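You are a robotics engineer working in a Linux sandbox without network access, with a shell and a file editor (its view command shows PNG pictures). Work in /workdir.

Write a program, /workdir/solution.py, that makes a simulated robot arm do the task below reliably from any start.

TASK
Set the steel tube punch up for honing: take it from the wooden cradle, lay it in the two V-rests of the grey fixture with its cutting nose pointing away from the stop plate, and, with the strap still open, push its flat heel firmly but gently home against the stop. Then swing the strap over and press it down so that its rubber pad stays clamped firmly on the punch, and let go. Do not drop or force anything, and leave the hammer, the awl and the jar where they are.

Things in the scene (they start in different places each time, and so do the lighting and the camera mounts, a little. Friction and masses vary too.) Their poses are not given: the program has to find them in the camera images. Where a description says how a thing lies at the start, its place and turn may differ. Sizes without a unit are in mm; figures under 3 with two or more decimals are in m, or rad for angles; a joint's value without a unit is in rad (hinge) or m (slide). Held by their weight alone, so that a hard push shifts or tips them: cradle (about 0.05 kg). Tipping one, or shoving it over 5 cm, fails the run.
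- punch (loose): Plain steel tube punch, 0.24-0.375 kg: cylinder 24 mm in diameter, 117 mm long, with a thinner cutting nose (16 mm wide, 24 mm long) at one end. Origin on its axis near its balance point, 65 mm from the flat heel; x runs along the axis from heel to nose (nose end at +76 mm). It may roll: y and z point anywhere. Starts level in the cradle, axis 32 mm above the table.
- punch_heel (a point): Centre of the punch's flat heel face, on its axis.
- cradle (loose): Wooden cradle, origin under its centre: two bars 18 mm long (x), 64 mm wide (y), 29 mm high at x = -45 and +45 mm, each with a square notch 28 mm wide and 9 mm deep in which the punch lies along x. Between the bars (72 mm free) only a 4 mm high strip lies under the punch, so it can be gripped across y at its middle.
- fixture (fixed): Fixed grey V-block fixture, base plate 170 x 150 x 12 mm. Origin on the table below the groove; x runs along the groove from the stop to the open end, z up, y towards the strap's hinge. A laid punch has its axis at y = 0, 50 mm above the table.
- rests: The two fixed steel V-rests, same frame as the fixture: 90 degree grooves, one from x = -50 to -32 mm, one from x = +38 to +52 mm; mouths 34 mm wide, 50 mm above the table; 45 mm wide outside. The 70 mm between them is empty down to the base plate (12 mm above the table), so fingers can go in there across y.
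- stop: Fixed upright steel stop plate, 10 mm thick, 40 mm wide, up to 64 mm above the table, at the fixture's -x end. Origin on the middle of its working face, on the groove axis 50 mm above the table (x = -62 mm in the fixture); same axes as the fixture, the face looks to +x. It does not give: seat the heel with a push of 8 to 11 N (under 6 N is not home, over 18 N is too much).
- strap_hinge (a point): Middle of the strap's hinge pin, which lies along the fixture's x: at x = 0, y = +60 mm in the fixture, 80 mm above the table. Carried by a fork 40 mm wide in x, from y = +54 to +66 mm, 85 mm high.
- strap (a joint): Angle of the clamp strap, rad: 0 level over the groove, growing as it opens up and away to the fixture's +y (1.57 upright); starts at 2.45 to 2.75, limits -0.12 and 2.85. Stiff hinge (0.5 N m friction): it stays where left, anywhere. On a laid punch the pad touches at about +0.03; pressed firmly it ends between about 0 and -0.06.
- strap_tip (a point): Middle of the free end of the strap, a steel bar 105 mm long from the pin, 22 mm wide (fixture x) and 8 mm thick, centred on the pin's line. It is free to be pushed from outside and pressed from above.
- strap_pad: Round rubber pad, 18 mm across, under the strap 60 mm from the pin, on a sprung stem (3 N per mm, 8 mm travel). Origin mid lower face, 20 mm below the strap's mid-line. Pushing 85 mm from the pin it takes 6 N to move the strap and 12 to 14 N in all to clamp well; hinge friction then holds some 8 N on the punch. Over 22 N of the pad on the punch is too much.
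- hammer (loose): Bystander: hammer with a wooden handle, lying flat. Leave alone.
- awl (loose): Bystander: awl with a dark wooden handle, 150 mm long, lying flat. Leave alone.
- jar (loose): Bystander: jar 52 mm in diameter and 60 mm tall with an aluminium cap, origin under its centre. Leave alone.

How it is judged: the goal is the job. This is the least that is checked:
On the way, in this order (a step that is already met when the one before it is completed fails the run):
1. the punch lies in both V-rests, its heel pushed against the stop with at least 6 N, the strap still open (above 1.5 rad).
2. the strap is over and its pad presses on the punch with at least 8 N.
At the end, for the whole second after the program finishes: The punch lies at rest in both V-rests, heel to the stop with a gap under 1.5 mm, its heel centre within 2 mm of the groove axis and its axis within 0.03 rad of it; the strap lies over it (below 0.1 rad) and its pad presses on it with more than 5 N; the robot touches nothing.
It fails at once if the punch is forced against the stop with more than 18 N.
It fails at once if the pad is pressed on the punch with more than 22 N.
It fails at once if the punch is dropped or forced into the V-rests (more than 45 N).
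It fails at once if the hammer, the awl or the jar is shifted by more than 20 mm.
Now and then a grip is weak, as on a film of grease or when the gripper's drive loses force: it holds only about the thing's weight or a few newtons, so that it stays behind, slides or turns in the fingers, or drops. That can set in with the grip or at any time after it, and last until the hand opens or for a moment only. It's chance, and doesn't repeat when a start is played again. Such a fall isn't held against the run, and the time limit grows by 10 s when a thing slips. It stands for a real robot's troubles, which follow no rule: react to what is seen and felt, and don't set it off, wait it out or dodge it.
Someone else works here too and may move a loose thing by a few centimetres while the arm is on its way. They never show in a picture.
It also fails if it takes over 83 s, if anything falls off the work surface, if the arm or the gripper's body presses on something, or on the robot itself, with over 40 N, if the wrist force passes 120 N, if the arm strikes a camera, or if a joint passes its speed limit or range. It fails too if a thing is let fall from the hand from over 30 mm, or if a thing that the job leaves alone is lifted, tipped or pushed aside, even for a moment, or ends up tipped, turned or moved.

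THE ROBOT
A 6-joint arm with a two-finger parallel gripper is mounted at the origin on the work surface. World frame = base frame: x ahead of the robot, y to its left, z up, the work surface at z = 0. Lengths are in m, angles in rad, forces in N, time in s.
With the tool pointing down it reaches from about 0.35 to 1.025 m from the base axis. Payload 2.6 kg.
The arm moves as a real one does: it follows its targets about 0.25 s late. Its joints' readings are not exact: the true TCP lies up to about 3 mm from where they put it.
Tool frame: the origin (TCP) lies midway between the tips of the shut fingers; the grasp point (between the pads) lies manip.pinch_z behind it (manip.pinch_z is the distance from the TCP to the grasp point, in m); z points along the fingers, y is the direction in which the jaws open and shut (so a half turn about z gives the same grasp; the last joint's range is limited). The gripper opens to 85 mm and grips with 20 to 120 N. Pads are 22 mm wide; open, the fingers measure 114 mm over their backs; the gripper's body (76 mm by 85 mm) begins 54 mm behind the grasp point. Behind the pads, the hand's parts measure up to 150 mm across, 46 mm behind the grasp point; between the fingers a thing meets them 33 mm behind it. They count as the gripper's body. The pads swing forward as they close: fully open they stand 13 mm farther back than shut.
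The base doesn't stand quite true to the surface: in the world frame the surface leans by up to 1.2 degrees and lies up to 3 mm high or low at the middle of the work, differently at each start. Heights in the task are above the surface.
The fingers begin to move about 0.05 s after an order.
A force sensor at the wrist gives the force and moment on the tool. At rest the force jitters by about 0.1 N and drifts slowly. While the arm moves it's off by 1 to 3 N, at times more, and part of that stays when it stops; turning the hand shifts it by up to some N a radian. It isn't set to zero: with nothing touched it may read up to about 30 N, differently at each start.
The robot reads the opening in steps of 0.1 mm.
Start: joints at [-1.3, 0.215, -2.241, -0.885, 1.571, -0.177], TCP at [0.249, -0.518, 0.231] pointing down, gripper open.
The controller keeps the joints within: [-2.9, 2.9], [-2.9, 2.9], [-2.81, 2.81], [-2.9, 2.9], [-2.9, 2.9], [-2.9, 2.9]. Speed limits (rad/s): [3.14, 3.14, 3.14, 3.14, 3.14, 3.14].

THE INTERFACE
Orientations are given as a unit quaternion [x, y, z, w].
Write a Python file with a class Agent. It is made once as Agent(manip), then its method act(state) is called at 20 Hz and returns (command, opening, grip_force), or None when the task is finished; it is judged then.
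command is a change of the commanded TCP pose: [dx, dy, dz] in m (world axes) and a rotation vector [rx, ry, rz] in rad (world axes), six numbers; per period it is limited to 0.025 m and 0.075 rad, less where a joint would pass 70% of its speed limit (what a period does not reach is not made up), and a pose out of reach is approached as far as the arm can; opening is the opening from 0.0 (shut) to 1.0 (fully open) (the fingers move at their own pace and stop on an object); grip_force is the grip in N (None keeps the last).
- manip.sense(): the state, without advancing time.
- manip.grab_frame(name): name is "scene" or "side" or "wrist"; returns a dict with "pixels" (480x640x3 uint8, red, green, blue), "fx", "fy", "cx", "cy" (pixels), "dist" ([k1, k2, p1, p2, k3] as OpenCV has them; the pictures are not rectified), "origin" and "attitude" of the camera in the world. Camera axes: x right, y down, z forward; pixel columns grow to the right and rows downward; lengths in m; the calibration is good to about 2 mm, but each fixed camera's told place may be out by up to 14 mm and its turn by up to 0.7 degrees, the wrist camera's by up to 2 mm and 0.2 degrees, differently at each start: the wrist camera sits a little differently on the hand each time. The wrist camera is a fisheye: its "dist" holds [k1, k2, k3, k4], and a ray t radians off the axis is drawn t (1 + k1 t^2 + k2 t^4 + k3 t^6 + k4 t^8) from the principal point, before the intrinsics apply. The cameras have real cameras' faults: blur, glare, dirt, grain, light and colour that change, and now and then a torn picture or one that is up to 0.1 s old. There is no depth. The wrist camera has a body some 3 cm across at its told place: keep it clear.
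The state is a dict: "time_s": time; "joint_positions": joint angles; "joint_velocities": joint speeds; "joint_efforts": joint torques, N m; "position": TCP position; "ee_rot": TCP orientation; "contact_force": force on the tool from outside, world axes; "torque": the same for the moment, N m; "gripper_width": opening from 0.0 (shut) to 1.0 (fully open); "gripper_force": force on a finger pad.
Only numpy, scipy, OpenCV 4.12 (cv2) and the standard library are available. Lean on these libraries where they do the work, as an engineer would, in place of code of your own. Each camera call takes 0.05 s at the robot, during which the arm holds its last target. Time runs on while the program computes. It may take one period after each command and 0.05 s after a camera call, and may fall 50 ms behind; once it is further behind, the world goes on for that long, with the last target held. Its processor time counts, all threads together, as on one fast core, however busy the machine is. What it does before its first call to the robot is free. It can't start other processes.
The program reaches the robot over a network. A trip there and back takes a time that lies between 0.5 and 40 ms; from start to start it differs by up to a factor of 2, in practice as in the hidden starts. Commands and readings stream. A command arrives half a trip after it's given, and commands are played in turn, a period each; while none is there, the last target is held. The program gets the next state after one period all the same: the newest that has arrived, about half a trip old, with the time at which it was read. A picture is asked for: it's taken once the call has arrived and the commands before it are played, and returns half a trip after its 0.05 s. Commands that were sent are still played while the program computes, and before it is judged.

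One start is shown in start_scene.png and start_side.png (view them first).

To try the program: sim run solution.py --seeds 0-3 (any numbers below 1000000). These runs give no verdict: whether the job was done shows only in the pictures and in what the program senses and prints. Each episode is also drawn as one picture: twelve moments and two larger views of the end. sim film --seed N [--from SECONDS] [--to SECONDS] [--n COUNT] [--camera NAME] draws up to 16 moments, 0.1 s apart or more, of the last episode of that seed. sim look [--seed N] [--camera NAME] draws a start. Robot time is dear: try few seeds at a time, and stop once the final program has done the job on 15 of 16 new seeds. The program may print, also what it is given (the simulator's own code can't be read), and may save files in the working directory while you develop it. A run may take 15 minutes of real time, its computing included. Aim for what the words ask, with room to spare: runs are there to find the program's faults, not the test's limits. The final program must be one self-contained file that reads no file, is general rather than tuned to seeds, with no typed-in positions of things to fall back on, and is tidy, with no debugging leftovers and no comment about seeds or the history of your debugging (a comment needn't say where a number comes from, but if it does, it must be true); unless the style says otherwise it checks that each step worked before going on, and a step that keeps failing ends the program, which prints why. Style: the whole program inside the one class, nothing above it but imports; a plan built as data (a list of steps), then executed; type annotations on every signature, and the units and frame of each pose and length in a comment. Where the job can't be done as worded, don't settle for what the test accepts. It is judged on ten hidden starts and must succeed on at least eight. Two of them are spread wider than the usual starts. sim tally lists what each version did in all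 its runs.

```bash
cd /workdir; ls -la; sim --help; nproc; python3 -c "import sys; print(sys.version)"; python3 -c "import matplotlib; print(matplotlib.__version__)"
```

View /workdir/start_scene.png

View /workdir/start_side.png

```text
total 916
drwxr-xr-x  3 agent agent   4096 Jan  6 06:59 .
drwxr-xr-x 23 root  root    4096 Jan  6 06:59 ..
drwxr-xr-x  2 agent agent   4096 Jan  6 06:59 pics
-rw-r--r--  1 agent agent 502340 Jan  1  1970 start_scene.png
-rw-r--r--  1 agent agent 420889 Jan  1  1970 start_side.png
usage: sim [-h] {run,look,film,tally} ...

positional arguments:
  {run,look,film,tally}

options:
  -h, --help            show this help message and exit
4
3.13.15 (main, Aug  5 2026, 12:25:43) [GCC 15.3.0]
Traceback (most recent call last):
  File "<string>", line 1, in <module>
    import matplotlib; print(matplotlib.__version__)
    ^^^^^^^^^^^^^^^^^
ModuleNotFoundError: No module named 'matplotlib'
```

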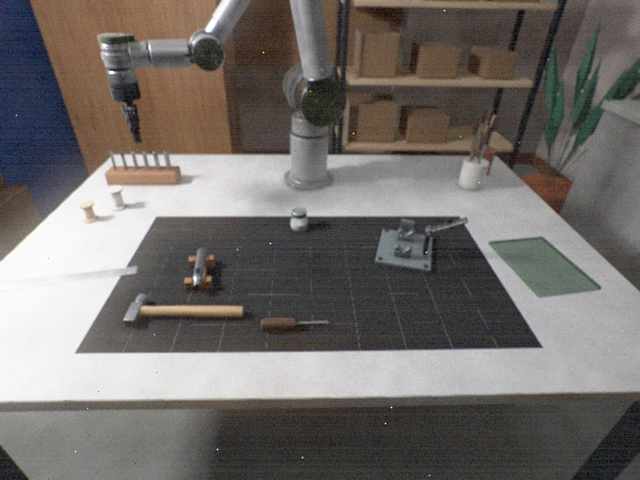

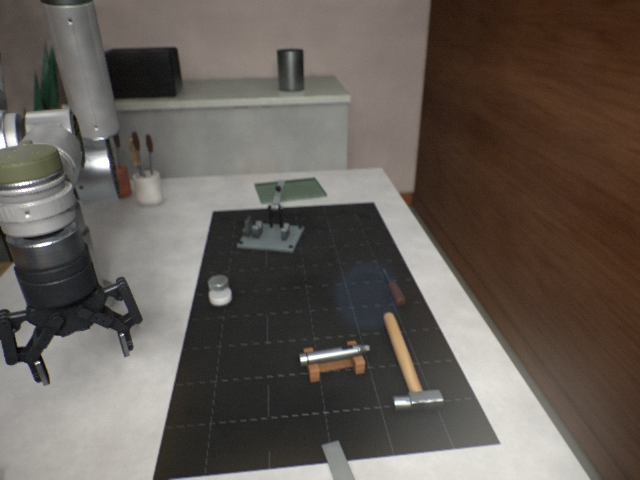

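```bash
cd /workdir; for c in run look film tally; do sim $c --help; done; ls pics; for s in 1 2 3 4 5 6; do sim look --seed $s; done; ls pics
```

```text
usage: sim run [-h] [--seeds SEEDS] [--film] program

positional arguments:
  program

options:
  -h, --help     show this help message and exit
  --seeds SEEDS
  --film
usage: sim look [-h] [--seed SEED] [--camera CAMERA]

options:
  -h, --help       show this help message and exit
  --seed SEED
  --camera CAMERA
usage: sim film [-h] [--seed SEED] [--from START] [--to STOP] [--n N]
                [--camera CAMERA]

options:
  -h, --help       show this help message and exit
  --seed SEED
  --from START
  --to STOP
  --n N
  --camera CAMERA
usage: sim tally [-h] [program]

positional arguments:
  program

options:
  -h, --help  show this help message and exit
picture: /workdir/pics/look_1.png
picture: /workdir/pics/look_2.png
picture: /workdir/pics/look_3.png
picture: /workdir/pics/look_4.png
picture: /workdir/pics/look_5.png
picture: /workdir/pics/look_6.png
look_1.png
look_2.png
look_3.png
look_4.png
look_5.png
look_6.png
```

```bash
cd /workdir; python3 -c "
import cv2,numpy as np
im=[cv2.imread(f'pics/look_{i}.png') for i in range(1,7)]
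print(im[0].shape)
cv2.imwrite('m.png',np.vstack([np.hstack(im[i:i+2]) for i in (0,2,4)]))"
```

View /workdir/m.png

```text
(480, 640, 3)
```

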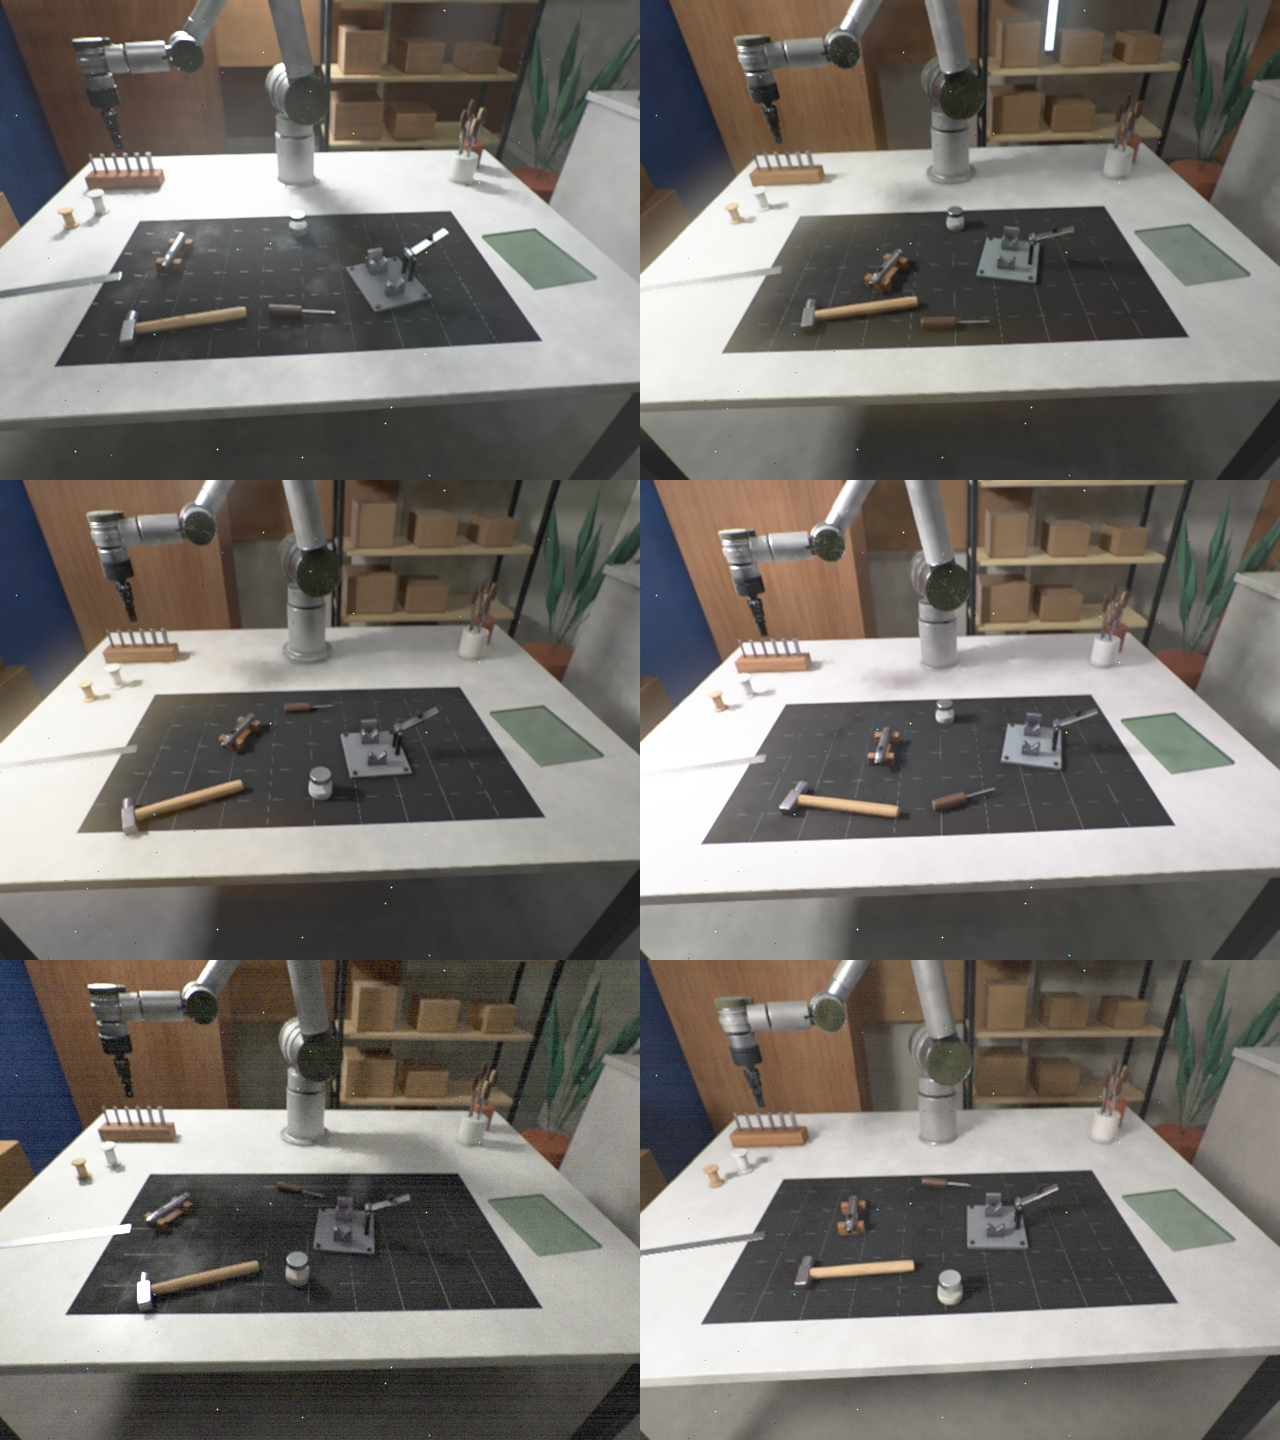

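```bash
cd /workdir; mkdir -p data; cat > probe.py <<'E'
import numpy as np, cv2, pickle, time, os
from scipy.spatial.transform import Rotation as R
class Agent:
    def __init__(s, manip):
        s.m=manip; s.g=s.run(); s.fr=[]; s.log=[]
        print([a for a in dir(manip) if not a.startswith('_')], manip.pinch_z)
    def act(s, st):
        s.st=st; s.log.append((st,getattr(s,'p',None)))
        return next(s.g,None)
    def snap(s,n):
        f=s.m.grab_frame(n); f['name']=n; f['st']=s.st; s.fr.append(f); return f
    def move(s,p,r,T,op=1.0):
        p0,r0=s.p.copy(),s.r; rv=(r*r0.inv()).as_rotvec(); n=int(T*20)
        for i in range(1,n+1):
            u=i/n; u=u*u*(3-2*u)
            pn=p0+(np.array(p)-p0)*u; rn=R.from_rotvec(rv*u)*r0
            c=np.r_[pn-s.p,(rn*s.r.inv()).as_rotvec()]; s.p,s.r=pn,rn
            yield c,op,None
        for i in range(14): yield np.zeros(6),op,None
    def run(s):
        print(s.st)
        s.p=np.array(s.st['position']); s.r=R.from_quat(s.st['ee_rot'])
        for n in ('scene','side','wrist'):
            f=s.snap(n); print(n,{k:v for k,v in f.items() if k not in('pixels','st')})
        Rc=R.from_quat(f['attitude'])
        print('cam in tool',s.r.inv().apply(f['origin']-s.p),(s.r.inv()*Rc).as_matrix(), s.r.as_matrix())
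        def down(y): return R.from_euler('z',y)*R.from_euler('x',np.pi)
        y0=np.arctan2(*s.r.as_matrix()[[1,0],0]); print('yaw',y0)
        y=np.round(y0/np.pi)*np.pi
        for p,T in (([.6,-.2,.25],2.5),([.6,-.2,.15],1),([.6,0,.25],1.5),([.6,.2,.25],1.5),([.6,.2,.18],1)):
            yield from s.move(p,down(y),T)
            s.snap('wrist'); print(s.st['time_s'],s.st['joint_positions'],s.st['position']-s.p,s.st['contact_force'])
        s.snap('scene')
        pickle.dump((s.fr,s.log),open(f'/workdir/data/probe_{time.time():.0f}.pk','wb'))
E
time sim run probe.py --seeds 1; ls data pics
```

```text
seed 1: ran (12.78 s)
  peaks (forces smoothed over 0.04 s; joint_speed as a share of its limit): {'wrist_N': 1.54, 'joint_speed': 0.16}
  printed:
    ['IKError', 'grab_frame', 'pinch_z', 'sense'] 0.0187
    {'time_s': 0.0, 'joint_positions': array([-1.30050851,  0.22069105, -2.24636012, -0.8809319 ,  1.57077634,
           -0.17749091]), 'joint_velocities': array([-0.00089114,  0.00791076, -0.0096462 ,  0.00821145,  0.00089255,
            0.00075462]), 'joint_efforts': array([ 4.24953235e-01, -3.47763814e+01,  2.17527702e+01, -6.47995239e+00,
            3.55334883e-02,  7.05613208e-03]), 'position': array([ 0.24778018, -0.51402443,  0.22458586]), 'ee_rot': array([ 0.84642789, -0.53244824, -0.00566959, -0.00515294]), 'contact_force': array([ 1.32190158, -8.62239973, -3.88588591]), 'torque': array([0.03147178, 0.01192607, 0.00483289]), 'gripper_force': 0.0, 'gripper_width': 0.999344262295082}
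    scene {'fx': 393.61, 'fy': 393.09, 'cx': 317.26, 'cy': 241.02, 'dist': array([-0.04968,  0.05976, -0.0006 ,  0.00123, -0.02101]), 'origin': array([ 1.38240501, -0.02258488,  0.61627909]), 'attitude': array([ 0.64204183,  0.60190639, -0.32086863, -0.35004901]), 'name': 'scene'}
    side {'fx': 463.7066666666666, 'fy': 463.8733333333333, 'cx': 321.42, 'cy': 239.59333333333333, 'dist': array([ 8.700e-03, -5.664e-02, -3.500e-04,  8.000e-05,  3.764e-02]), 'origin': array([ 0.49355811, -0.98165642,  0.63721251]), 'attitude': array([ 0.85429525, -0.06507179,  0.01346271, -0.51552308]), 'name': 'side'}
    wrist {'fx': 177.95999999999998, 'fy': 177.95999999999998, 'cx': 320.42, 'cy': 239.81333333333336, 'dist': array([ 0.07309, -0.0297 ,  0.00365, -0.00051]), 'origin': array([ 0.30232783, -0.57268984,  0.36544851]), 'attitude': array([-0.21970198,  0.96264112,  0.15464819, -0.03372007]), 'name': 'wrist'}
    cam in tool [ 0.07436568 -0.02414958 -0.14193627] [[ 5.30638368e-04 -9.54504483e-01 -2.98196094e-01]
     [ 9.99999802e-01  6.07514293e-04 -1.65115688e-04]
     [ 3.38762053e-04 -2.98195947e-01  9.54504616e-01]] [[ 0.43293346 -0.90141651 -0.00411046]
     [-0.90129965 -0.43294464  0.01476071]
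     [-0.01508515 -0.00268565 -0.99988261]]
    yaw -1.1229971835499597
    3.3583 [-0.49039174  0.27548799 -2.06769821 -0.78708268  1.57549872 -0.48994757] [ 0.00105443 -0.00452347  0.00674989] [ 2.22864058 -4.18345952 -4.5392647 ]
    5.1167 [-0.48999916  0.48376241 -2.14869587 -1.07676537  1.57555872 -0.48998272] [ 0.00133147 -0.00437628  0.00707876] [ 2.72495008 -4.34199832 -4.16268983]
    7.3667 [-0.17736428  0.21258545 -2.15721469 -0.81408161  1.57081286 -0.17696873] [ 0.0011268  -0.00458834  0.00654715] [ 2.5013051  -4.52629092 -4.33806791]
    9.625 [ 0.15485706  0.27113171 -2.07382379 -0.78876164  1.56573723  0.1551735 ] [ 0.00125367 -0.00458931  0.00677713] [ 2.67676279 -4.42323084 -4.25136447]
    11.375 [ 0.15530367  0.41198537 -2.13787499 -0.99396449  1.56571249  0.15525524] [ 0.00129235 -0.00430704  0.00697886] [ 3.07164702 -4.27104362 -4.45324366]
seed 1 drawn, picture: /workdir/pics/film_1_1.png
1 run
data:
probe_1799218861.pk

pics:
film_1_1.png
look_1.png
look_2.png
look_3.png
look_4.png
look_5.png
look_6.png

real	0m36.168s
user	0m0.047s
sys	0m0.018s
```

```bash
cd /workdir; cat > v.py <<'E'
import pickle,glob,cv2,numpy as np
np.set_printoptions(precision=4,suppress=True,linewidth=200)
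fr,log=pickle.load(open(sorted(glob.glob('data/probe*'))[-1],'rb'))
im=[f['pixels'][...,::-1] for f in fr if f['name']=='wrist']
cv2.imwrite('m.png',np.vstack([np.hstack(im[i:i+2]) for i in (0,2,4)]))
for st,p in log[:110]:
    print(round(st['time_s'],3),st['position'],p,st['contact_force'],st['torque'])
E
python3 v.py
```

View /workdir/m.png

```text
0.0 [ 0.2478 -0.514   0.2246] None [ 1.3219 -8.6224 -3.8859] [0.0315 0.0119 0.0048]
0.208 [ 0.2476 -0.5137  0.224 ] [ 0.2482 -0.5137  0.2246] [ 1.1133 -8.3355 -5.081 ] [0.0543 0.0263 0.0045]
0.258 [ 0.2476 -0.5137  0.224 ] [ 0.2494 -0.5126  0.2247] [ 1.1209 -8.2411 -5.2493] [0.0447 0.0306 0.0037]
0.308 [ 0.2477 -0.5139  0.2244] [ 0.2514 -0.5108  0.2248] [ 1.2657 -8.1269 -4.244 ] [ 0.0249  0.013  -0.0076]
0.358 [ 0.2476 -0.5138  0.2241] [ 0.2542 -0.5083  0.225 ] [ 1.1292 -8.2257 -4.7171] [ 0.0406  0.0215 -0.0015]
0.408 [ 0.2477 -0.5136  0.224 ] [ 0.2576 -0.5052  0.2253] [ 0.583  -8.4138 -4.7884] [ 0.0226  0.0503 -0.0126]
0.458 [ 0.2489 -0.5132  0.2244] [ 0.2618 -0.5015  0.2256] [ 0.4507 -8.5814 -5.0041] [ 0.0086  0.0405 -0.0053]
0.508 [ 0.2508 -0.5124  0.2256] [ 0.2666 -0.4973  0.2259] [ 0.5862 -7.6252 -4.3111] [ 0.0289  0.0634 -0.0005]
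0.558 [ 0.2538 -0.5117  0.2278] [ 0.2719 -0.4925  0.2263] [ 1.5191 -7.9623 -4.0442] [0.0212 0.0487 0.0061]
0.608 [ 0.2573 -0.5104  0.23  ] [ 0.2779 -0.4872  0.2268] [ 0.9895 -8.3904 -4.5587] [-0.0037  0.035  -0.0055]
0.658 [ 0.2614 -0.5075  0.2313] [ 0.2844 -0.4814  0.2272] [ 1.2926 -8.5113 -4.7801] [0.0133 0.0422 0.0061]
0.708 [ 0.2658 -0.5034  0.2318] [ 0.2914 -0.4751  0.2277] [ 1.0015 -8.4499 -6.03  ] [ 0.0218  0.0505 -0.0183]
0.758 [ 0.2708 -0.4988  0.2322] [ 0.2989 -0.4684  0.2283] [ 1.0236 -7.6733 -6.2223] [0.0316 0.0487 0.0082]
0.808 [ 0.2764 -0.4939  0.2328] [ 0.3068 -0.4614  0.2288] [ 1.1594 -8.5448 -4.2913] [ 0.038   0.0362 -0.0197]
0.858 [ 0.2826 -0.4886  0.2335] [ 0.3152 -0.454   0.2294] [ 0.4228 -8.2061 -5.4416] [ 0.0273  0.0428 -0.0072]
0.908 [ 0.2892 -0.4828  0.2341] [ 0.3239 -0.4462  0.2301] [ 0.9967 -7.1515 -5.3552] [ 0.049   0.0429 -0.0054]
0.958 [ 0.2963 -0.4766  0.2347] [ 0.3329 -0.4381  0.2307] [ 2.4542 -8.2719 -5.5126] [ 0.0439  0.0584 -0.0038]
1.008 [ 0.3039 -0.47    0.2354] [ 0.3422 -0.4298  0.2314] [ 0.7666 -8.7188 -3.8399] [ 0.0362  0.0523 -0.0139]
1.058 [ 0.3118 -0.4631  0.2361] [ 0.3519 -0.4212  0.2321] [ 0.0601 -8.6859 -3.7858] [ 0.0345  0.0403 -0.0115]
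1.108 [ 0.3202 -0.4559  0.2368] [ 0.3617 -0.4125  0.2328] [ 0.5464 -7.4707 -5.3196] [ 0.0451  0.0443 -0.0177]
1.158 [ 0.329  -0.4484  0.2377] [ 0.3718 -0.4035  0.2335] [ 0.3264 -8.6225 -6.3468] [ 0.0369  0.0494 -0.0235]
1.208 [ 0.3381 -0.4407  0.2386] [ 0.382  -0.3944  0.2343] [ 1.9358 -7.2998 -5.9529] [ 0.04    0.0398 -0.0248]
1.258 [ 0.3475 -0.4327  0.2396] [ 0.3923 -0.3851  0.235 ] [ 1.8767 -6.5469 -4.8884] [ 0.0504  0.047  -0.0196]
1.308 [ 0.3572 -0.4245  0.2406] [ 0.4028 -0.3758  0.2358] [ 1.1473 -6.842  -2.808 ] [ 0.0296  0.0613 -0.0219]
1.358 [ 0.3672 -0.4162  0.2417] [ 0.4133 -0.3664  0.2365] [ 2.8052 -7.4272 -3.7371] [ 0.0282  0.0568 -0.0303]
1.408 [ 0.3772 -0.4072  0.2424] [ 0.4239 -0.357   0.2373] [ 3.3821 -7.0867 -4.2914] [ 0.0201  0.0236 -0.0337]
1.458 [ 0.3868 -0.3973  0.2422] [ 0.4345 -0.3476  0.2381] [ 3.2035 -5.4886 -5.64  ] [ 0.0338  0.0543 -0.0367]
1.508 [ 0.3963 -0.3871  0.2417] [ 0.445  -0.3382  0.2388] [ 1.9643 -6.5651 -4.3812] [ 0.0525  0.0524 -0.0327]
1.558 [ 0.406  -0.3771  0.2416] [ 0.4554 -0.3289  0.2396] [ 1.6421 -6.1577 -5.2223] [ 0.0555  0.0559 -0.0433]
1.608 [ 0.4164 -0.3679  0.243 ] [ 0.4658 -0.3197  0.2403] [ 1.0361 -3.725  -6.5188] [ 0.0558  0.0837 -0.0473]
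1.658 [ 0.427  -0.3589  0.2451] [ 0.476  -0.3105  0.2411] [ 1.6965 -4.6053 -5.4185] [ 0.0441  0.0374 -0.054 ]
1.708 [ 0.4376 -0.3499  0.2472] [ 0.4861 -0.3016  0.2418] [ 1.3503 -6.9366 -5.2582] [ 0.054   0.0637 -0.0435]
1.758 [ 0.4482 -0.3408  0.2489] [ 0.4959 -0.2928  0.2425] [ 1.4208 -6.4822 -4.1454] [ 0.0558  0.0463 -0.0398]
1.808 [ 0.4584 -0.3316  0.2497] [ 0.5055 -0.2842  0.2432] [ 1.8171 -4.6665 -3.1458] [ 0.0468  0.0611 -0.0544]
1.858 [ 0.4685 -0.3224  0.2504] [ 0.5149 -0.2759  0.2439] [ 2.3973 -5.0024 -1.2654] [ 0.0563  0.0725 -0.0436]
1.908 [ 0.4785 -0.3134  0.2511] [ 0.5239 -0.2678  0.2445] [ 3.4325 -4.908  -3.3091] [ 0.0495  0.0601 -0.0597]
1.958 [ 0.4883 -0.3045  0.2518] [ 0.5326 -0.2601  0.2451] [ 2.7647 -5.3803 -4.8795] [ 0.0469  0.071  -0.0483]
2.008 [ 0.4979 -0.2959  0.2525] [ 0.541  -0.2526  0.2457] [ 2.7991 -5.7107 -5.    ] [ 0.0519  0.072  -0.0643]
2.058 [ 0.5073 -0.2874  0.2531] [ 0.5489 -0.2456  0.2463] [ 1.487  -5.0577 -4.3815] [ 0.0514  0.062  -0.0504]
2.108 [ 0.5164 -0.2792  0.2538] [ 0.5564 -0.2389  0.2469] [ 2.0243 -4.6125 -4.816 ] [ 0.0677  0.0797 -0.0617]
2.158 [ 0.5252 -0.2712  0.2544] [ 0.5634 -0.2327  0.2474] [ 3.956  -4.0475 -5.4132] [ 0.0463  0.0675 -0.0554]
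2.208 [ 0.5337 -0.2636  0.255 ] [ 0.5699 -0.2269  0.2478] [ 4.0084 -3.2591 -5.2874] [ 0.0364  0.0628 -0.0583]
2.258 [ 0.5418 -0.2563  0.2555] [ 0.5758 -0.2215  0.2483] [ 4.5319 -3.6799 -4.5555] [ 0.04    0.0858 -0.0535]
2.308 [ 0.5494 -0.2493  0.256 ] [ 0.5812 -0.2167  0.2486] [ 4.0175 -4.6599 -3.5004] [ 0.0529  0.0461 -0.058 ]
2.358 [ 0.5567 -0.2427  0.2565] [ 0.586  -0.2125  0.249 ] [ 2.8282 -4.4239 -3.933 ] [ 0.0401  0.073  -0.0495]
2.408 [ 0.5634 -0.2365  0.2569] [ 0.5901 -0.2088  0.2493] [ 2.9382 -5.1544 -3.7529] [ 0.0388  0.0779 -0.0665]
2.458 [ 0.5698 -0.2309  0.2571] [ 0.5936 -0.2057  0.2495] [ 2.7954 -4.4317 -4.5172] [ 0.0592  0.0682 -0.064 ]
2.508 [ 0.5757 -0.2259  0.2571] [ 0.5963 -0.2033  0.2497] [ 2.5972 -3.306  -3.9038] [ 0.0393  0.0669 -0.0532]
2.558 [ 0.581  -0.2215  0.2569] [ 0.5984 -0.2015  0.2499] [ 3.0424 -3.4593 -5.5038] [ 0.047   0.0605 -0.0492]
2.608 [ 0.5857 -0.2176  0.2568] [ 0.5996 -0.2004  0.25  ] [ 2.7296 -3.8737 -3.474 ] [ 0.0304  0.0419 -0.0458]
2.658 [ 0.5896 -0.2143  0.2566] [ 0.6  -0.2   0.25] [ 3.1877 -4.174  -3.3617] [ 0.0286  0.0552 -0.0584]
2.708 [ 0.5928 -0.2115  0.2565] [ 0.6  -0.2   0.25] [ 3.0913 -5.0715 -4.2014] [ 0.0411  0.0539 -0.0468]
2.758 [ 0.5953 -0.2093  0.2565] [ 0.6  -0.2   0.25] [ 2.4593 -4.3571 -3.5496] [ 0.0372  0.0555 -0.0599]
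2.808 [ 0.5971 -0.2078  0.2565] [ 0.6  -0.2   0.25] [ 2.6744 -4.1238 -4.0388] [ 0.0317  0.059  -0.0377]
2.858 [ 0.5983 -0.2068  0.2565] [ 0.6  -0.2   0.25] [ 3.0179 -3.9898 -4.9412] [ 0.0349  0.0773 -0.062 ]
2.908 [ 0.5992 -0.2061  0.2565] [ 0.6  -0.2   0.25] [ 2.417  -4.4091 -4.5912] [ 0.0209  0.0538 -0.0718]
2.958 [ 0.5997 -0.2056  0.2566] [ 0.6  -0.2   0.25] [ 1.9466 -4.4348 -4.4471] [ 0.0342  0.0724 -0.0599]
3.008 [ 0.6001 -0.2053  0.2566] [ 0.6  -0.2   0.25] [ 2.1683 -4.2569 -4.5347] [ 0.0393  0.0862 -0.05  ]
3.058 [ 0.6004 -0.2051  0.2567] [ 0.6  -0.2   0.25] [ 2.5737 -4.5302 -4.5206] [ 0.0275  0.0703 -0.0667]
3.108 [ 0.6006 -0.205   0.2567] [ 0.6  -0.2   0.25] [ 2.4997 -4.3786 -4.5569] [ 0.0259  0.0799 -0.0556]
3.158 [ 0.6008 -0.2048  0.2567] [ 0.6  -0.2   0.25] [ 2.636  -4.3801 -4.5204] [ 0.0038  0.0707 -0.0583]
3.208 [ 0.6009 -0.2047  0.2567] [ 0.6  -0.2   0.25] [ 2.7556 -4.3037 -4.8607] [ 0.0104  0.0779 -0.0604]
3.258 [ 0.6009 -0.2046  0.2567] [ 0.6  -0.2   0.25] [ 2.6726 -4.2053 -4.4896] [ 0.031   0.0667 -0.0766]
3.308 [ 0.601  -0.2046  0.2567] [ 0.6  -0.2   0.25] [ 2.4687 -4.1069 -4.6007] [ 0.0273  0.0857 -0.0453]
3.358 [ 0.6011 -0.2045  0.2567] [ 0.6  -0.2   0.25] [ 2.2286 -4.1835 -4.5393] [ 0.0054  0.0859 -0.046 ]
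3.467 [ 0.6011 -0.2044  0.2567] [ 0.6    -0.2     0.2493] [ 2.4704 -4.2503 -4.3783] [ 0.0178  0.0791 -0.0659]
3.517 [ 0.6011 -0.2044  0.2568] [ 0.6    -0.2     0.2472] [ 2.3387 -4.228  -4.4286] [ 0.0084  0.0693 -0.0618]
3.567 [ 0.6012 -0.2044  0.2567] [ 0.6    -0.2     0.2439] [ 2.3004 -4.2482 -4.629 ] [ 0.0073  0.072  -0.0663]
3.617 [ 0.6012 -0.2043  0.2563] [ 0.6    -0.2     0.2396] [ 2.7014 -4.23   -4.5421] [ 0.0164  0.0756 -0.0541]
3.667 [ 0.6011 -0.2042  0.2551] [ 0.6    -0.2     0.2344] [ 2.0307 -4.0102 -4.8554] [ 0.0259  0.0897 -0.0693]
3.717 [ 0.6018 -0.2046  0.2538] [ 0.6    -0.2     0.2284] [ 2.3755 -3.9948 -4.996 ] [ 0.046   0.1159 -0.0502]
3.767 [ 0.6031 -0.2053  0.2526] [ 0.6    -0.2     0.2218] [ 3.1145 -3.9877 -4.0083] [-0.0042  0.0447 -0.0451]
3.817 [ 0.6034 -0.2054  0.2494] [ 0.6    -0.2     0.2148] [ 3.3565 -4.237  -3.7607] [ 0.0191  0.0614 -0.0521]
3.867 [ 0.6029 -0.2051  0.2441] [ 0.6    -0.2     0.2075] [ 2.2449 -4.127  -4.8774] [ 0.043   0.0696 -0.057 ]
3.917 [ 0.6022 -0.2049  0.2379] [ 0.6 -0.2  0.2] [ 1.322  -3.9455 -5.4512] [ 0.0115  0.0846 -0.0599]
3.967 [ 0.602  -0.2047  0.2316] [ 0.6    -0.2     0.1925] [ 1.908  -3.9344 -6.3208] [ 0.0286  0.0795 -0.0649]
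4.017 [ 0.602  -0.2046  0.2252] [ 0.6    -0.2     0.1852] [ 2.1444 -3.8498 -5.0351] [ 0.0187  0.0734 -0.0474]
4.067 [ 0.6021 -0.2048  0.2185] [ 0.6    -0.2     0.1782] [ 2.8424 -3.5025 -4.1364] [ 0.0158  0.06   -0.0422]
4.117 [ 0.6021 -0.2048  0.2116] [ 0.6    -0.2     0.1716] [ 3.3514 -4.5789 -3.8277] [ 0.0094  0.0781 -0.0508]
4.167 [ 0.6021 -0.2047  0.2044] [ 0.6    -0.2     0.1656] [ 2.4055 -4.0973 -4.4662] [ 0.0166  0.0724 -0.0485]
4.217 [ 0.602  -0.2048  0.1973] [ 0.6    -0.2     0.1604] [ 2.8091 -4.9397 -4.6031] [ 0.0277  0.0829 -0.049 ]
4.267 [ 0.602  -0.2047  0.1904] [ 0.6    -0.2     0.1561] [ 3.5138 -4.6542 -4.3634] [ 0.0195  0.0728 -0.0458]
4.317 [ 0.6019 -0.2047  0.1837] [ 0.6    -0.2     0.1528] [ 3.445  -4.6064 -5.0316] [ 0.0259  0.0747 -0.0538]
4.367 [ 0.6018 -0.2047  0.1776] [ 0.6    -0.2     0.1507] [ 3.299  -4.6583 -3.2582] [-0.0001  0.0794 -0.0581]
4.417 [ 0.6017 -0.2046  0.1721] [ 0.6  -0.2   0.15] [ 2.953  -4.7094 -4.5057] [ 0.0062  0.0806 -0.0647]
4.467 [ 0.6016 -0.2045  0.1674] [ 0.6  -0.2   0.15] [ 2.8311 -4.2521 -5.1362] [-0.0031  0.0742 -0.0615]
4.517 [ 0.6013 -0.2045  0.1638] [ 0.6  -0.2   0.15] [ 3.1798 -4.2285 -4.7094] [ 0.0157  0.0846 -0.0582]
4.567 [ 0.6013 -0.2044  0.1613] [ 0.6  -0.2   0.15] [ 3.1062 -4.2533 -4.8514] [ 0.0329  0.066  -0.0665]
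4.617 [ 0.6013 -0.2044  0.1598] [ 0.6  -0.2   0.15] [ 2.754  -4.2866 -4.564 ] [ 0.0313  0.0752 -0.0623]
4.667 [ 0.6015 -0.2045  0.159 ] [ 0.6  -0.2   0.15] [ 2.709  -4.6302 -4.7155] [ 0.0249  0.0771 -0.0454]
4.717 [ 0.6016 -0.2045  0.1585] [ 0.6  -0.2   0.15] [ 2.66   -4.3544 -4.5207] [ 0.0147  0.0673 -0.05  ]
4.767 [ 0.6016 -0.2045  0.1582] [ 0.6  -0.2   0.15] [ 2.677  -4.1372 -4.4474] [ 0.01    0.0843 -0.0527]
4.817 [ 0.6016 -0.2045  0.158 ] [ 0.6  -0.2   0.15] [ 2.6286 -4.0568 -4.4609] [ 0.007   0.0746 -0.0546]
4.867 [ 0.6015 -0.2045  0.1577] [ 0.6  -0.2   0.15] [ 2.8127 -4.2462 -4.3215] [ 0.0108  0.0567 -0.0649]
4.917 [ 0.6015 -0.2044  0.1575] [ 0.6  -0.2   0.15] [ 2.6473 -4.2304 -4.4224] [ 0.0272  0.0875 -0.0654]
4.967 [ 0.6014 -0.2044  0.1574] [ 0.6  -0.2   0.15] [ 2.4912 -4.514  -4.3563] [ 0.0313  0.0929 -0.0593]
5.017 [ 0.6014 -0.2044  0.1573] [ 0.6  -0.2   0.15] [ 2.5364 -4.4387 -4.1926] [ 0.0389  0.0498 -0.0516]
5.067 [ 0.6014 -0.2044  0.1572] [ 0.6  -0.2   0.15] [ 2.5452 -4.4922 -4.2516] [ 0.0258  0.068  -0.0643]
5.117 [ 0.6013 -0.2044  0.1571] [ 0.6  -0.2   0.15] [ 2.725  -4.342  -4.1627] [ 0.0012  0.0773 -0.0601]
5.217 [ 0.6013 -0.2043  0.157 ] [ 0.6    -0.1993  0.1503] [ 2.6114 -4.1739 -4.162 ] [ 0.0271  0.08   -0.0543]
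5.267 [ 0.6013 -0.2043  0.1569] [ 0.6    -0.1975  0.1513] [ 2.6392 -4.112  -4.2349] [ 0.0089  0.073  -0.0405]
5.317 [ 0.6012 -0.2043  0.1569] [ 0.6    -0.1944  0.1528] [ 2.5881 -4.4192 -3.9489] [ 0.0086  0.0721 -0.067 ]
5.367 [ 0.6012 -0.204   0.1568] [ 0.6    -0.1903  0.1549] [ 2.5651 -4.7216 -4.0645] [-0.0139  0.0802 -0.0672]
5.417 [ 0.6012 -0.2029  0.1565] [ 0.6    -0.1852  0.1574] [ 2.6441 -4.8697 -4.6084] [-0.007   0.059  -0.0348]
5.467 [ 0.6011 -0.201   0.156 ] [ 0.6    -0.1792  0.1604] [ 2.576  -4.8355 -4.5981] [-0.0153  0.0643 -0.0583]
5.517 [ 0.6009 -0.1985  0.1564] [ 0.6    -0.1724  0.1638] [ 2.3636 -4.7614 -4.6285] [-0.0229  0.0733 -0.068 ]
5.567 [ 0.601  -0.195   0.1585] [ 0.6    -0.1649  0.1675] [ 4.2028 -4.3815 -4.2369] [-0.0109  0.0844 -0.0705]
5.617 [ 0.6013 -0.1905  0.1614] [ 0.6    -0.1568  0.1716] [ 2.2063 -3.9492 -4.8371] [ 0.0019  0.0898 -0.0605]
5.667 [ 0.6014 -0.1851  0.1646] [ 0.6    -0.1481  0.1759] [ 2.8819 -5.299  -5.0655] [-0.007   0.0842 -0.0613]
5.717 [ 0.6015 -0.179   0.1682] [ 0.6    -0.1391  0.1805] [ 1.8014 -4.7543 -5.8945] [-0.0074  0.094  -0.0499]
```

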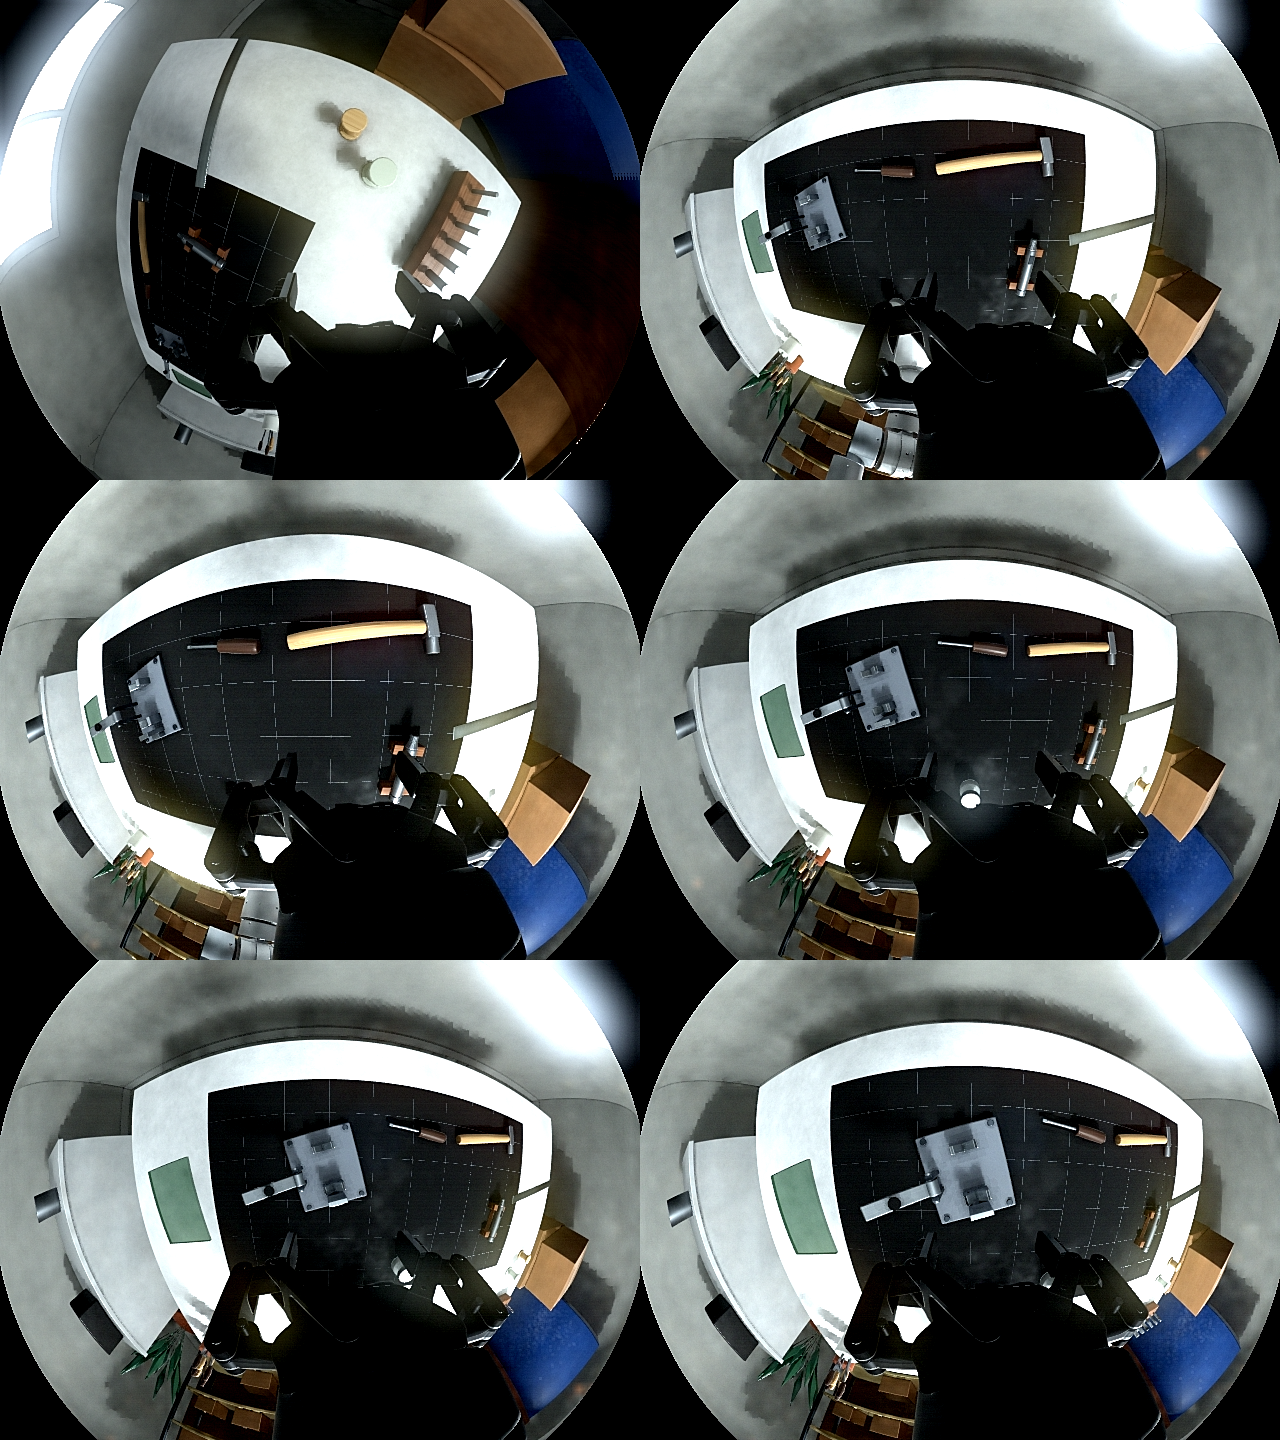

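```bash
cd /workdir; cat > lib.py <<'E'
import pickle,glob,cv2,numpy as np
from scipy.spatial.transform import Rotation as R
np.set_printoptions(precision=4,suppress=True,linewidth=200)
def proj(f,P):
    c=(P-f['origin'])@R.from_quat(f['attitude']).as_matrix()
    d=f['dist']
    if len(d)==4:
        r=np.hypot(c[...,0],c[...,1])+1e-12; t=np.arctan2(r,c[...,2]); t2=t*t
        s=t*(1+t2*(d[0]+t2*(d[1]+t2*(d[2]+t2*d[3]))))/r
        x,y=c[...,0]*s,c[...,1]*s
    else:
        a,b=c[...,0]/c[...,2],c[...,1]/c[...,2]; r2=a*a+b*b; k=1+r2*(d[0]+r2*(d[1]+r2*d[4]))
        x=a*k+2*d[2]*a*b+d[3]*(r2+2*a*a); y=b*k+d[2]*(r2+2*b*b)+2*d[3]*a*b
    return np.stack([f['fx']*x+f['cx'],f['fy']*y+f['cy']],-1)
def ortho(f,c,half,res,z):
    xs=c[0]-np.arange(-half[0],half[0],res); ys=c[1]-np.arange(-half[1],half[1],res)
    X,Y=np.meshgrid(xs,ys,indexing='ij'); uv=proj(f,np.stack([X,Y,X*0+z],-1)).astype(np.float32)
    return cv2.remap(f['pixels'][...,::-1],uv[...,0],uv[...,1],cv2.INTER_CUBIC)
def gam(im,g=0.6): return (255*(im/255.)**g).astype(np.uint8)
E
cat > v.py <<'E'
from lib import *
fr,log=pickle.load(open(sorted(glob.glob('data/probe*'))[-1],'rb'))
im=[ortho(fr[i],(.6,0),(.35,.55),.00175,.012) for i in (0,1,3,5)]
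a=np.vstack([np.hstack(im[:2]),np.hstack(im[2:])])
b=np.hstack([cv2.resize(fr[7]['pixels'][140:280,210:410,::-1],(a.shape[1]//2,440),interpolation=cv2.INTER_CUBIC),cv2.resize(fr[3]['pixels'][210:315,320:470,::-1],(a.shape[1]//2,440),interpolation=cv2.INTER_CUBIC)])
cv2.imwrite('m.png',gam(np.vstack([a,b]),.75))
E
python3 v.py
```

View /workdir/m.png

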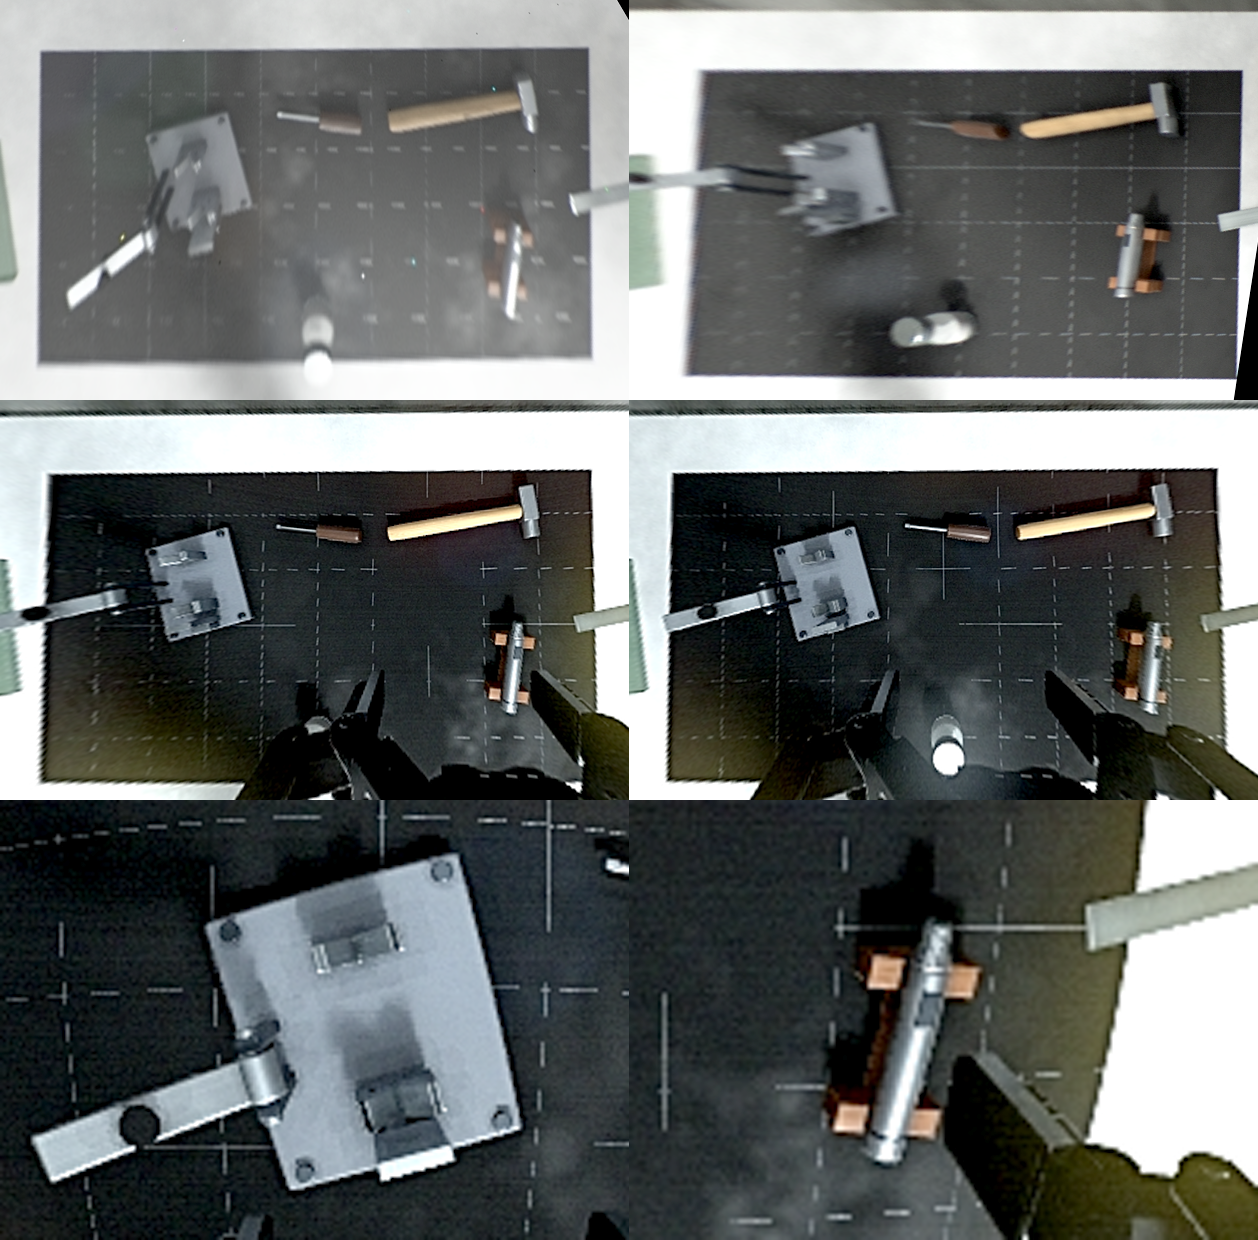

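```bash
cd /workdir; cat > coarse.py <<'E'
from lib import *
def rects(rs,yaw,res,n):
    u=-(np.arange(n)-n//2)*res; X,Y=np.meshgrid(u,u,indexing='ij')
    x=np.cos(yaw)*X+np.sin(yaw)*Y; y=-np.sin(yaw)*X+np.cos(yaw)*Y
    t=np.zeros((n,n),np.float32)
    for cx,cy,hx,hy in rs: t=np.maximum(t,np.clip((hx-abs(x-cx))/res+.5,0,1)*np.clip((hy-abs(y-cy))/res+.5,0,1))
    return t.astype(np.float32)
def best(im,rs,n,res):
    b=(-9,)
    for yaw in np.radians(np.arange(-90,90,5)):
        m=cv2.matchTemplate(im,rects(rs,yaw,res,n),cv2.TM_CCOEFF_NORMED); i,j=np.unravel_index(m.argmax(),m.shape)
        if m[i,j]>b[0]: b=(m[i,j],.95-(i+n//2)*res,.55-(j+n//2)*res,yaw)
    return b
def coarse(f):
    o=ortho(f,(.6,0),(.35,.55),.004,.012).astype(np.float32)
    a=best(np.log(o.mean(2)+20),[(0,0,.085,.075)],65,.004)
    o=ortho(f,(.6,0),(.35,.55),.004,.029).astype(np.float32)
    ch=np.clip((o[...,2]-o[...,1])/(o.sum(2)+60),0,1)
    b=best(ch,[(sx*.045,sy*.023,.009,.009) for sx in(1,-1) for sy in (1,-1)],41,.004)
    return a,b
if __name__=='__main__':
    fr,log=pickle.load(open(sorted(glob.glob('data/probe*'))[-1],'rb'))
    for i in (0,3,5): print(np.array(coarse(fr[i])))
E
python3 coarse.py
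python3 - <<'E'
s=open('/workdir/probe.py').read()
s=s[:s.index('    def run(s)')]
lib=open('/workdir/lib.py').read()+open('/workdir/coarse.py').read().replace('from lib import *','').split('if __name')[0]
s=lib+s+'''    def run(s):
        s.p=np.array([0.249,-0.518,0.231]); s.r=R.from_euler('z',-1.123)*R.from_euler('x',np.pi)
        def down(y): return R.from_euler('z',y)*R.from_euler('x',np.pi)
        s.snap('scene');s.snap('side')
        yield from s.move([.48,0,.27],down(0),2.2)
        f=s.snap('wrist'); print(s.st['position']-s.p)
        a,b=coarse(f); print(np.array([a,b]))
        def at(o,x,y,z): return np.array([o[1],o[2],0])+R.from_euler('z',o[3]).apply([x,y,z])
        for p,y,T,op in ((at(a,-.09,-.02,.16),a[3],1.5,1),(at(a,-.03,-.05,.13),a[3],.8,1),(at(b,-.07,-.024,.15),b[3],2,1),(at(b,-.05,0,.08),b[3],1,1),(at(b,0,0,.07),b[3],.8,.55)):
            yield from s.move(p,down(y),T,op)
            s.snap('wrist'); print(s.st['time_s'],s.st['position']-s.p)
        pickle.dump((s.fr,s.log),open(f'/workdir/data/p2_{s.fr[0]["origin"][0]:.5f}.pk','wb'))
'''
open('/workdir/probe2.py','w').write(s)
E
time sim run probe2.py --seeds 2-7; ls data
```

```text
[[ 0.6714  0.654   0.202   0.2618]
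 [ 1.      0.338   0.15   -1.5708]]
[[ 0.8469  0.626   0.202   0.2618]
 [ 1.      0.622   0.046  -1.5708]]
[[ 0.8259  0.63    0.206   0.2618]
 [ 1.      0.602  -0.042  -1.5708]]
seed 2: ran (14.36 s, 0.09 s of it while the program computed)
  peaks (forces smoothed over 0.04 s; joint_speed as a share of its limit): {'wrist_N': 0.97, 'joint_speed': 0.26}
  printed:
    ['IKError', 'grab_frame', 'pinch_z', 'sense'] 0.0187
    [-0.0002 -0.0006  0.0003]
    [[ 0.8109  0.55    0.146  -0.2618]
     [ 1.      0.622  -0.318  -1.5708]]
    5.3583 [ 0.0002 -0.0005  0.0005]
    6.9167 [-0.0001 -0.0001  0.0005]
    9.675 [0.     0.     0.0003]
    11.4417 [ 0.     -0.0003  0.0006]
    13.0 [ 0.0001 -0.0001  0.0004]
seed 3: ran (14.55 s, 0.27 s of it while the program computed)
  peaks (forces smoothed over 0.04 s; joint_speed as a share of its limit): {'wrist_N': 1.59, 'joint_speed': 0.26}
  printed:
    ['IKError', 'grab_frame', 'pinch_z', 'sense'] 0.0187
    [-0.0002 -0.0006  0.0003]
    [[ 0.8175  0.61    0.158   0.0873]
     [ 0.4493  0.526  -0.19   -0.4363]]
    5.5417 [ 0.     -0.0005  0.0005]
    7.1 [-0.0001 -0.0002  0.0005]
    9.8583 [ 0.0002 -0.0001  0.0004]
    11.625 [-0.     -0.0003  0.0005]
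    13.1917 [-0.0001 -0.0003  0.0004]
seed 4: ran (14.39 s, 0.11 s of it while the program computed)
  peaks (forces smoothed over 0.04 s; joint_speed as a share of its limit): {'wrist_N': 1.11, 'joint_speed': 0.26}
  printed:
    ['IKError', 'grab_frame', 'pinch_z', 'sense'] 0.0187
    [-0.0001 -0.0007  0.0004]
    [[ 0.8571  0.546   0.242  -0.2618]
     [ 1.      0.558   0.042  -1.309 ]]
    5.3917 [ 0.     -0.0006  0.0004]
    6.9583 [-0.0001 -0.0001  0.0005]
    9.7167 [ 0.0001 -0.0002  0.0004]
    11.475 [ 0.     -0.0003  0.0006]
    13.0333 [-0.     -0.0001  0.0004]
seed 5: ran (14.37 s, 0.08 s of it while the program computed)
  peaks (forces smoothed over 0.04 s; joint_speed as a share of its limit): {'wrist_N': 1.1, 'joint_speed': 0.26}
  printed:
    ['IKError', 'grab_frame', 'pinch_z', 'sense'] 0.0187
    [-0.0002 -0.0006  0.0003]
    [[ 0.7895  0.574   0.094  -0.0873]
     [ 0.3635  0.434  -0.07   -0.4363]]
    5.3583 [ 0.0001 -0.0004  0.0006]
    6.9167 [-0.0001 -0.0002  0.0005]
    9.675 [ 0.0123 -0.0021  0.0063]
    11.4417 [ 0.013  -0.0024  0.0069]
    13.0083 [ 0.0129 -0.0024  0.0067]
seed 6: ran (14.27 s)
  peaks (forces smoothed over 0.04 s; joint_speed as a share of its limit): {'wrist_N': 1.07, 'joint_speed': 0.26}
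  printed:
    ['IKError', 'grab_frame', 'pinch_z', 'sense'] 0.0187
    [-0.0001 -0.0007  0.0004]
    [[ 0.8     0.558   0.138  -0.0873]
     [ 0.4637  0.514  -0.246   0.    ]]
    5.275 [ 0.0001 -0.0005  0.0005]
    6.8333 [-0.0001 -0.0002  0.0005]
    9.6 [ 0.0001 -0.0001  0.0004]
    11.3583 [ 0.0001 -0.0005  0.0006]
    12.9167 [-0.0002 -0.0004  0.0004]
seed 7: ran (14.23 s)
  peaks (forces smoothed over 0.04 s; joint_speed as a share of its limit): {'wrist_N': 1.58, 'joint_speed': 0.26}
  printed:
    ['IKError', 'grab_frame', 'pinch_z', 'sense'] 0.0187
    [-0.0001 -0.0006  0.0003]
    [[ 0.8324  0.502   0.218  -0.1745]
     [ 1.      0.826  -0.246  -1.5708]]
    5.2583 [ 0.0002 -0.0005  0.0005]
    6.8167 [-0.0001 -0.0001  0.0005]
    9.5667 [-0.0001  0.0003  0.0002]
    11.325 [ 0.0001 -0.0003  0.0006]
    12.875 [ 0.0001 -0.      0.0004]
seed 2 drawn, picture: /workdir/pics/film_7_2.png
seed 3 drawn, picture: /workdir/pics/film_7_3.png
seed 4 drawn, picture: /workdir/pics/film_7_4.png
seed 5 drawn, picture: /workdir/pics/film_7_5.png
seed 6 drawn, picture: /workdir/pics/film_7_6.png
seed 7 drawn, picture: /workdir/pics/film_7_7.png
6 run
p2_1.35199.pk
p2_1.37129.pk
p2_1.37624.pk
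p2_1.37885.pk
p2_1.38028.pk
p2_1.38888.pk
probe_1799218861.pk

real	2m44.490s
user	0m0.046s
sys	0m0.004s
```

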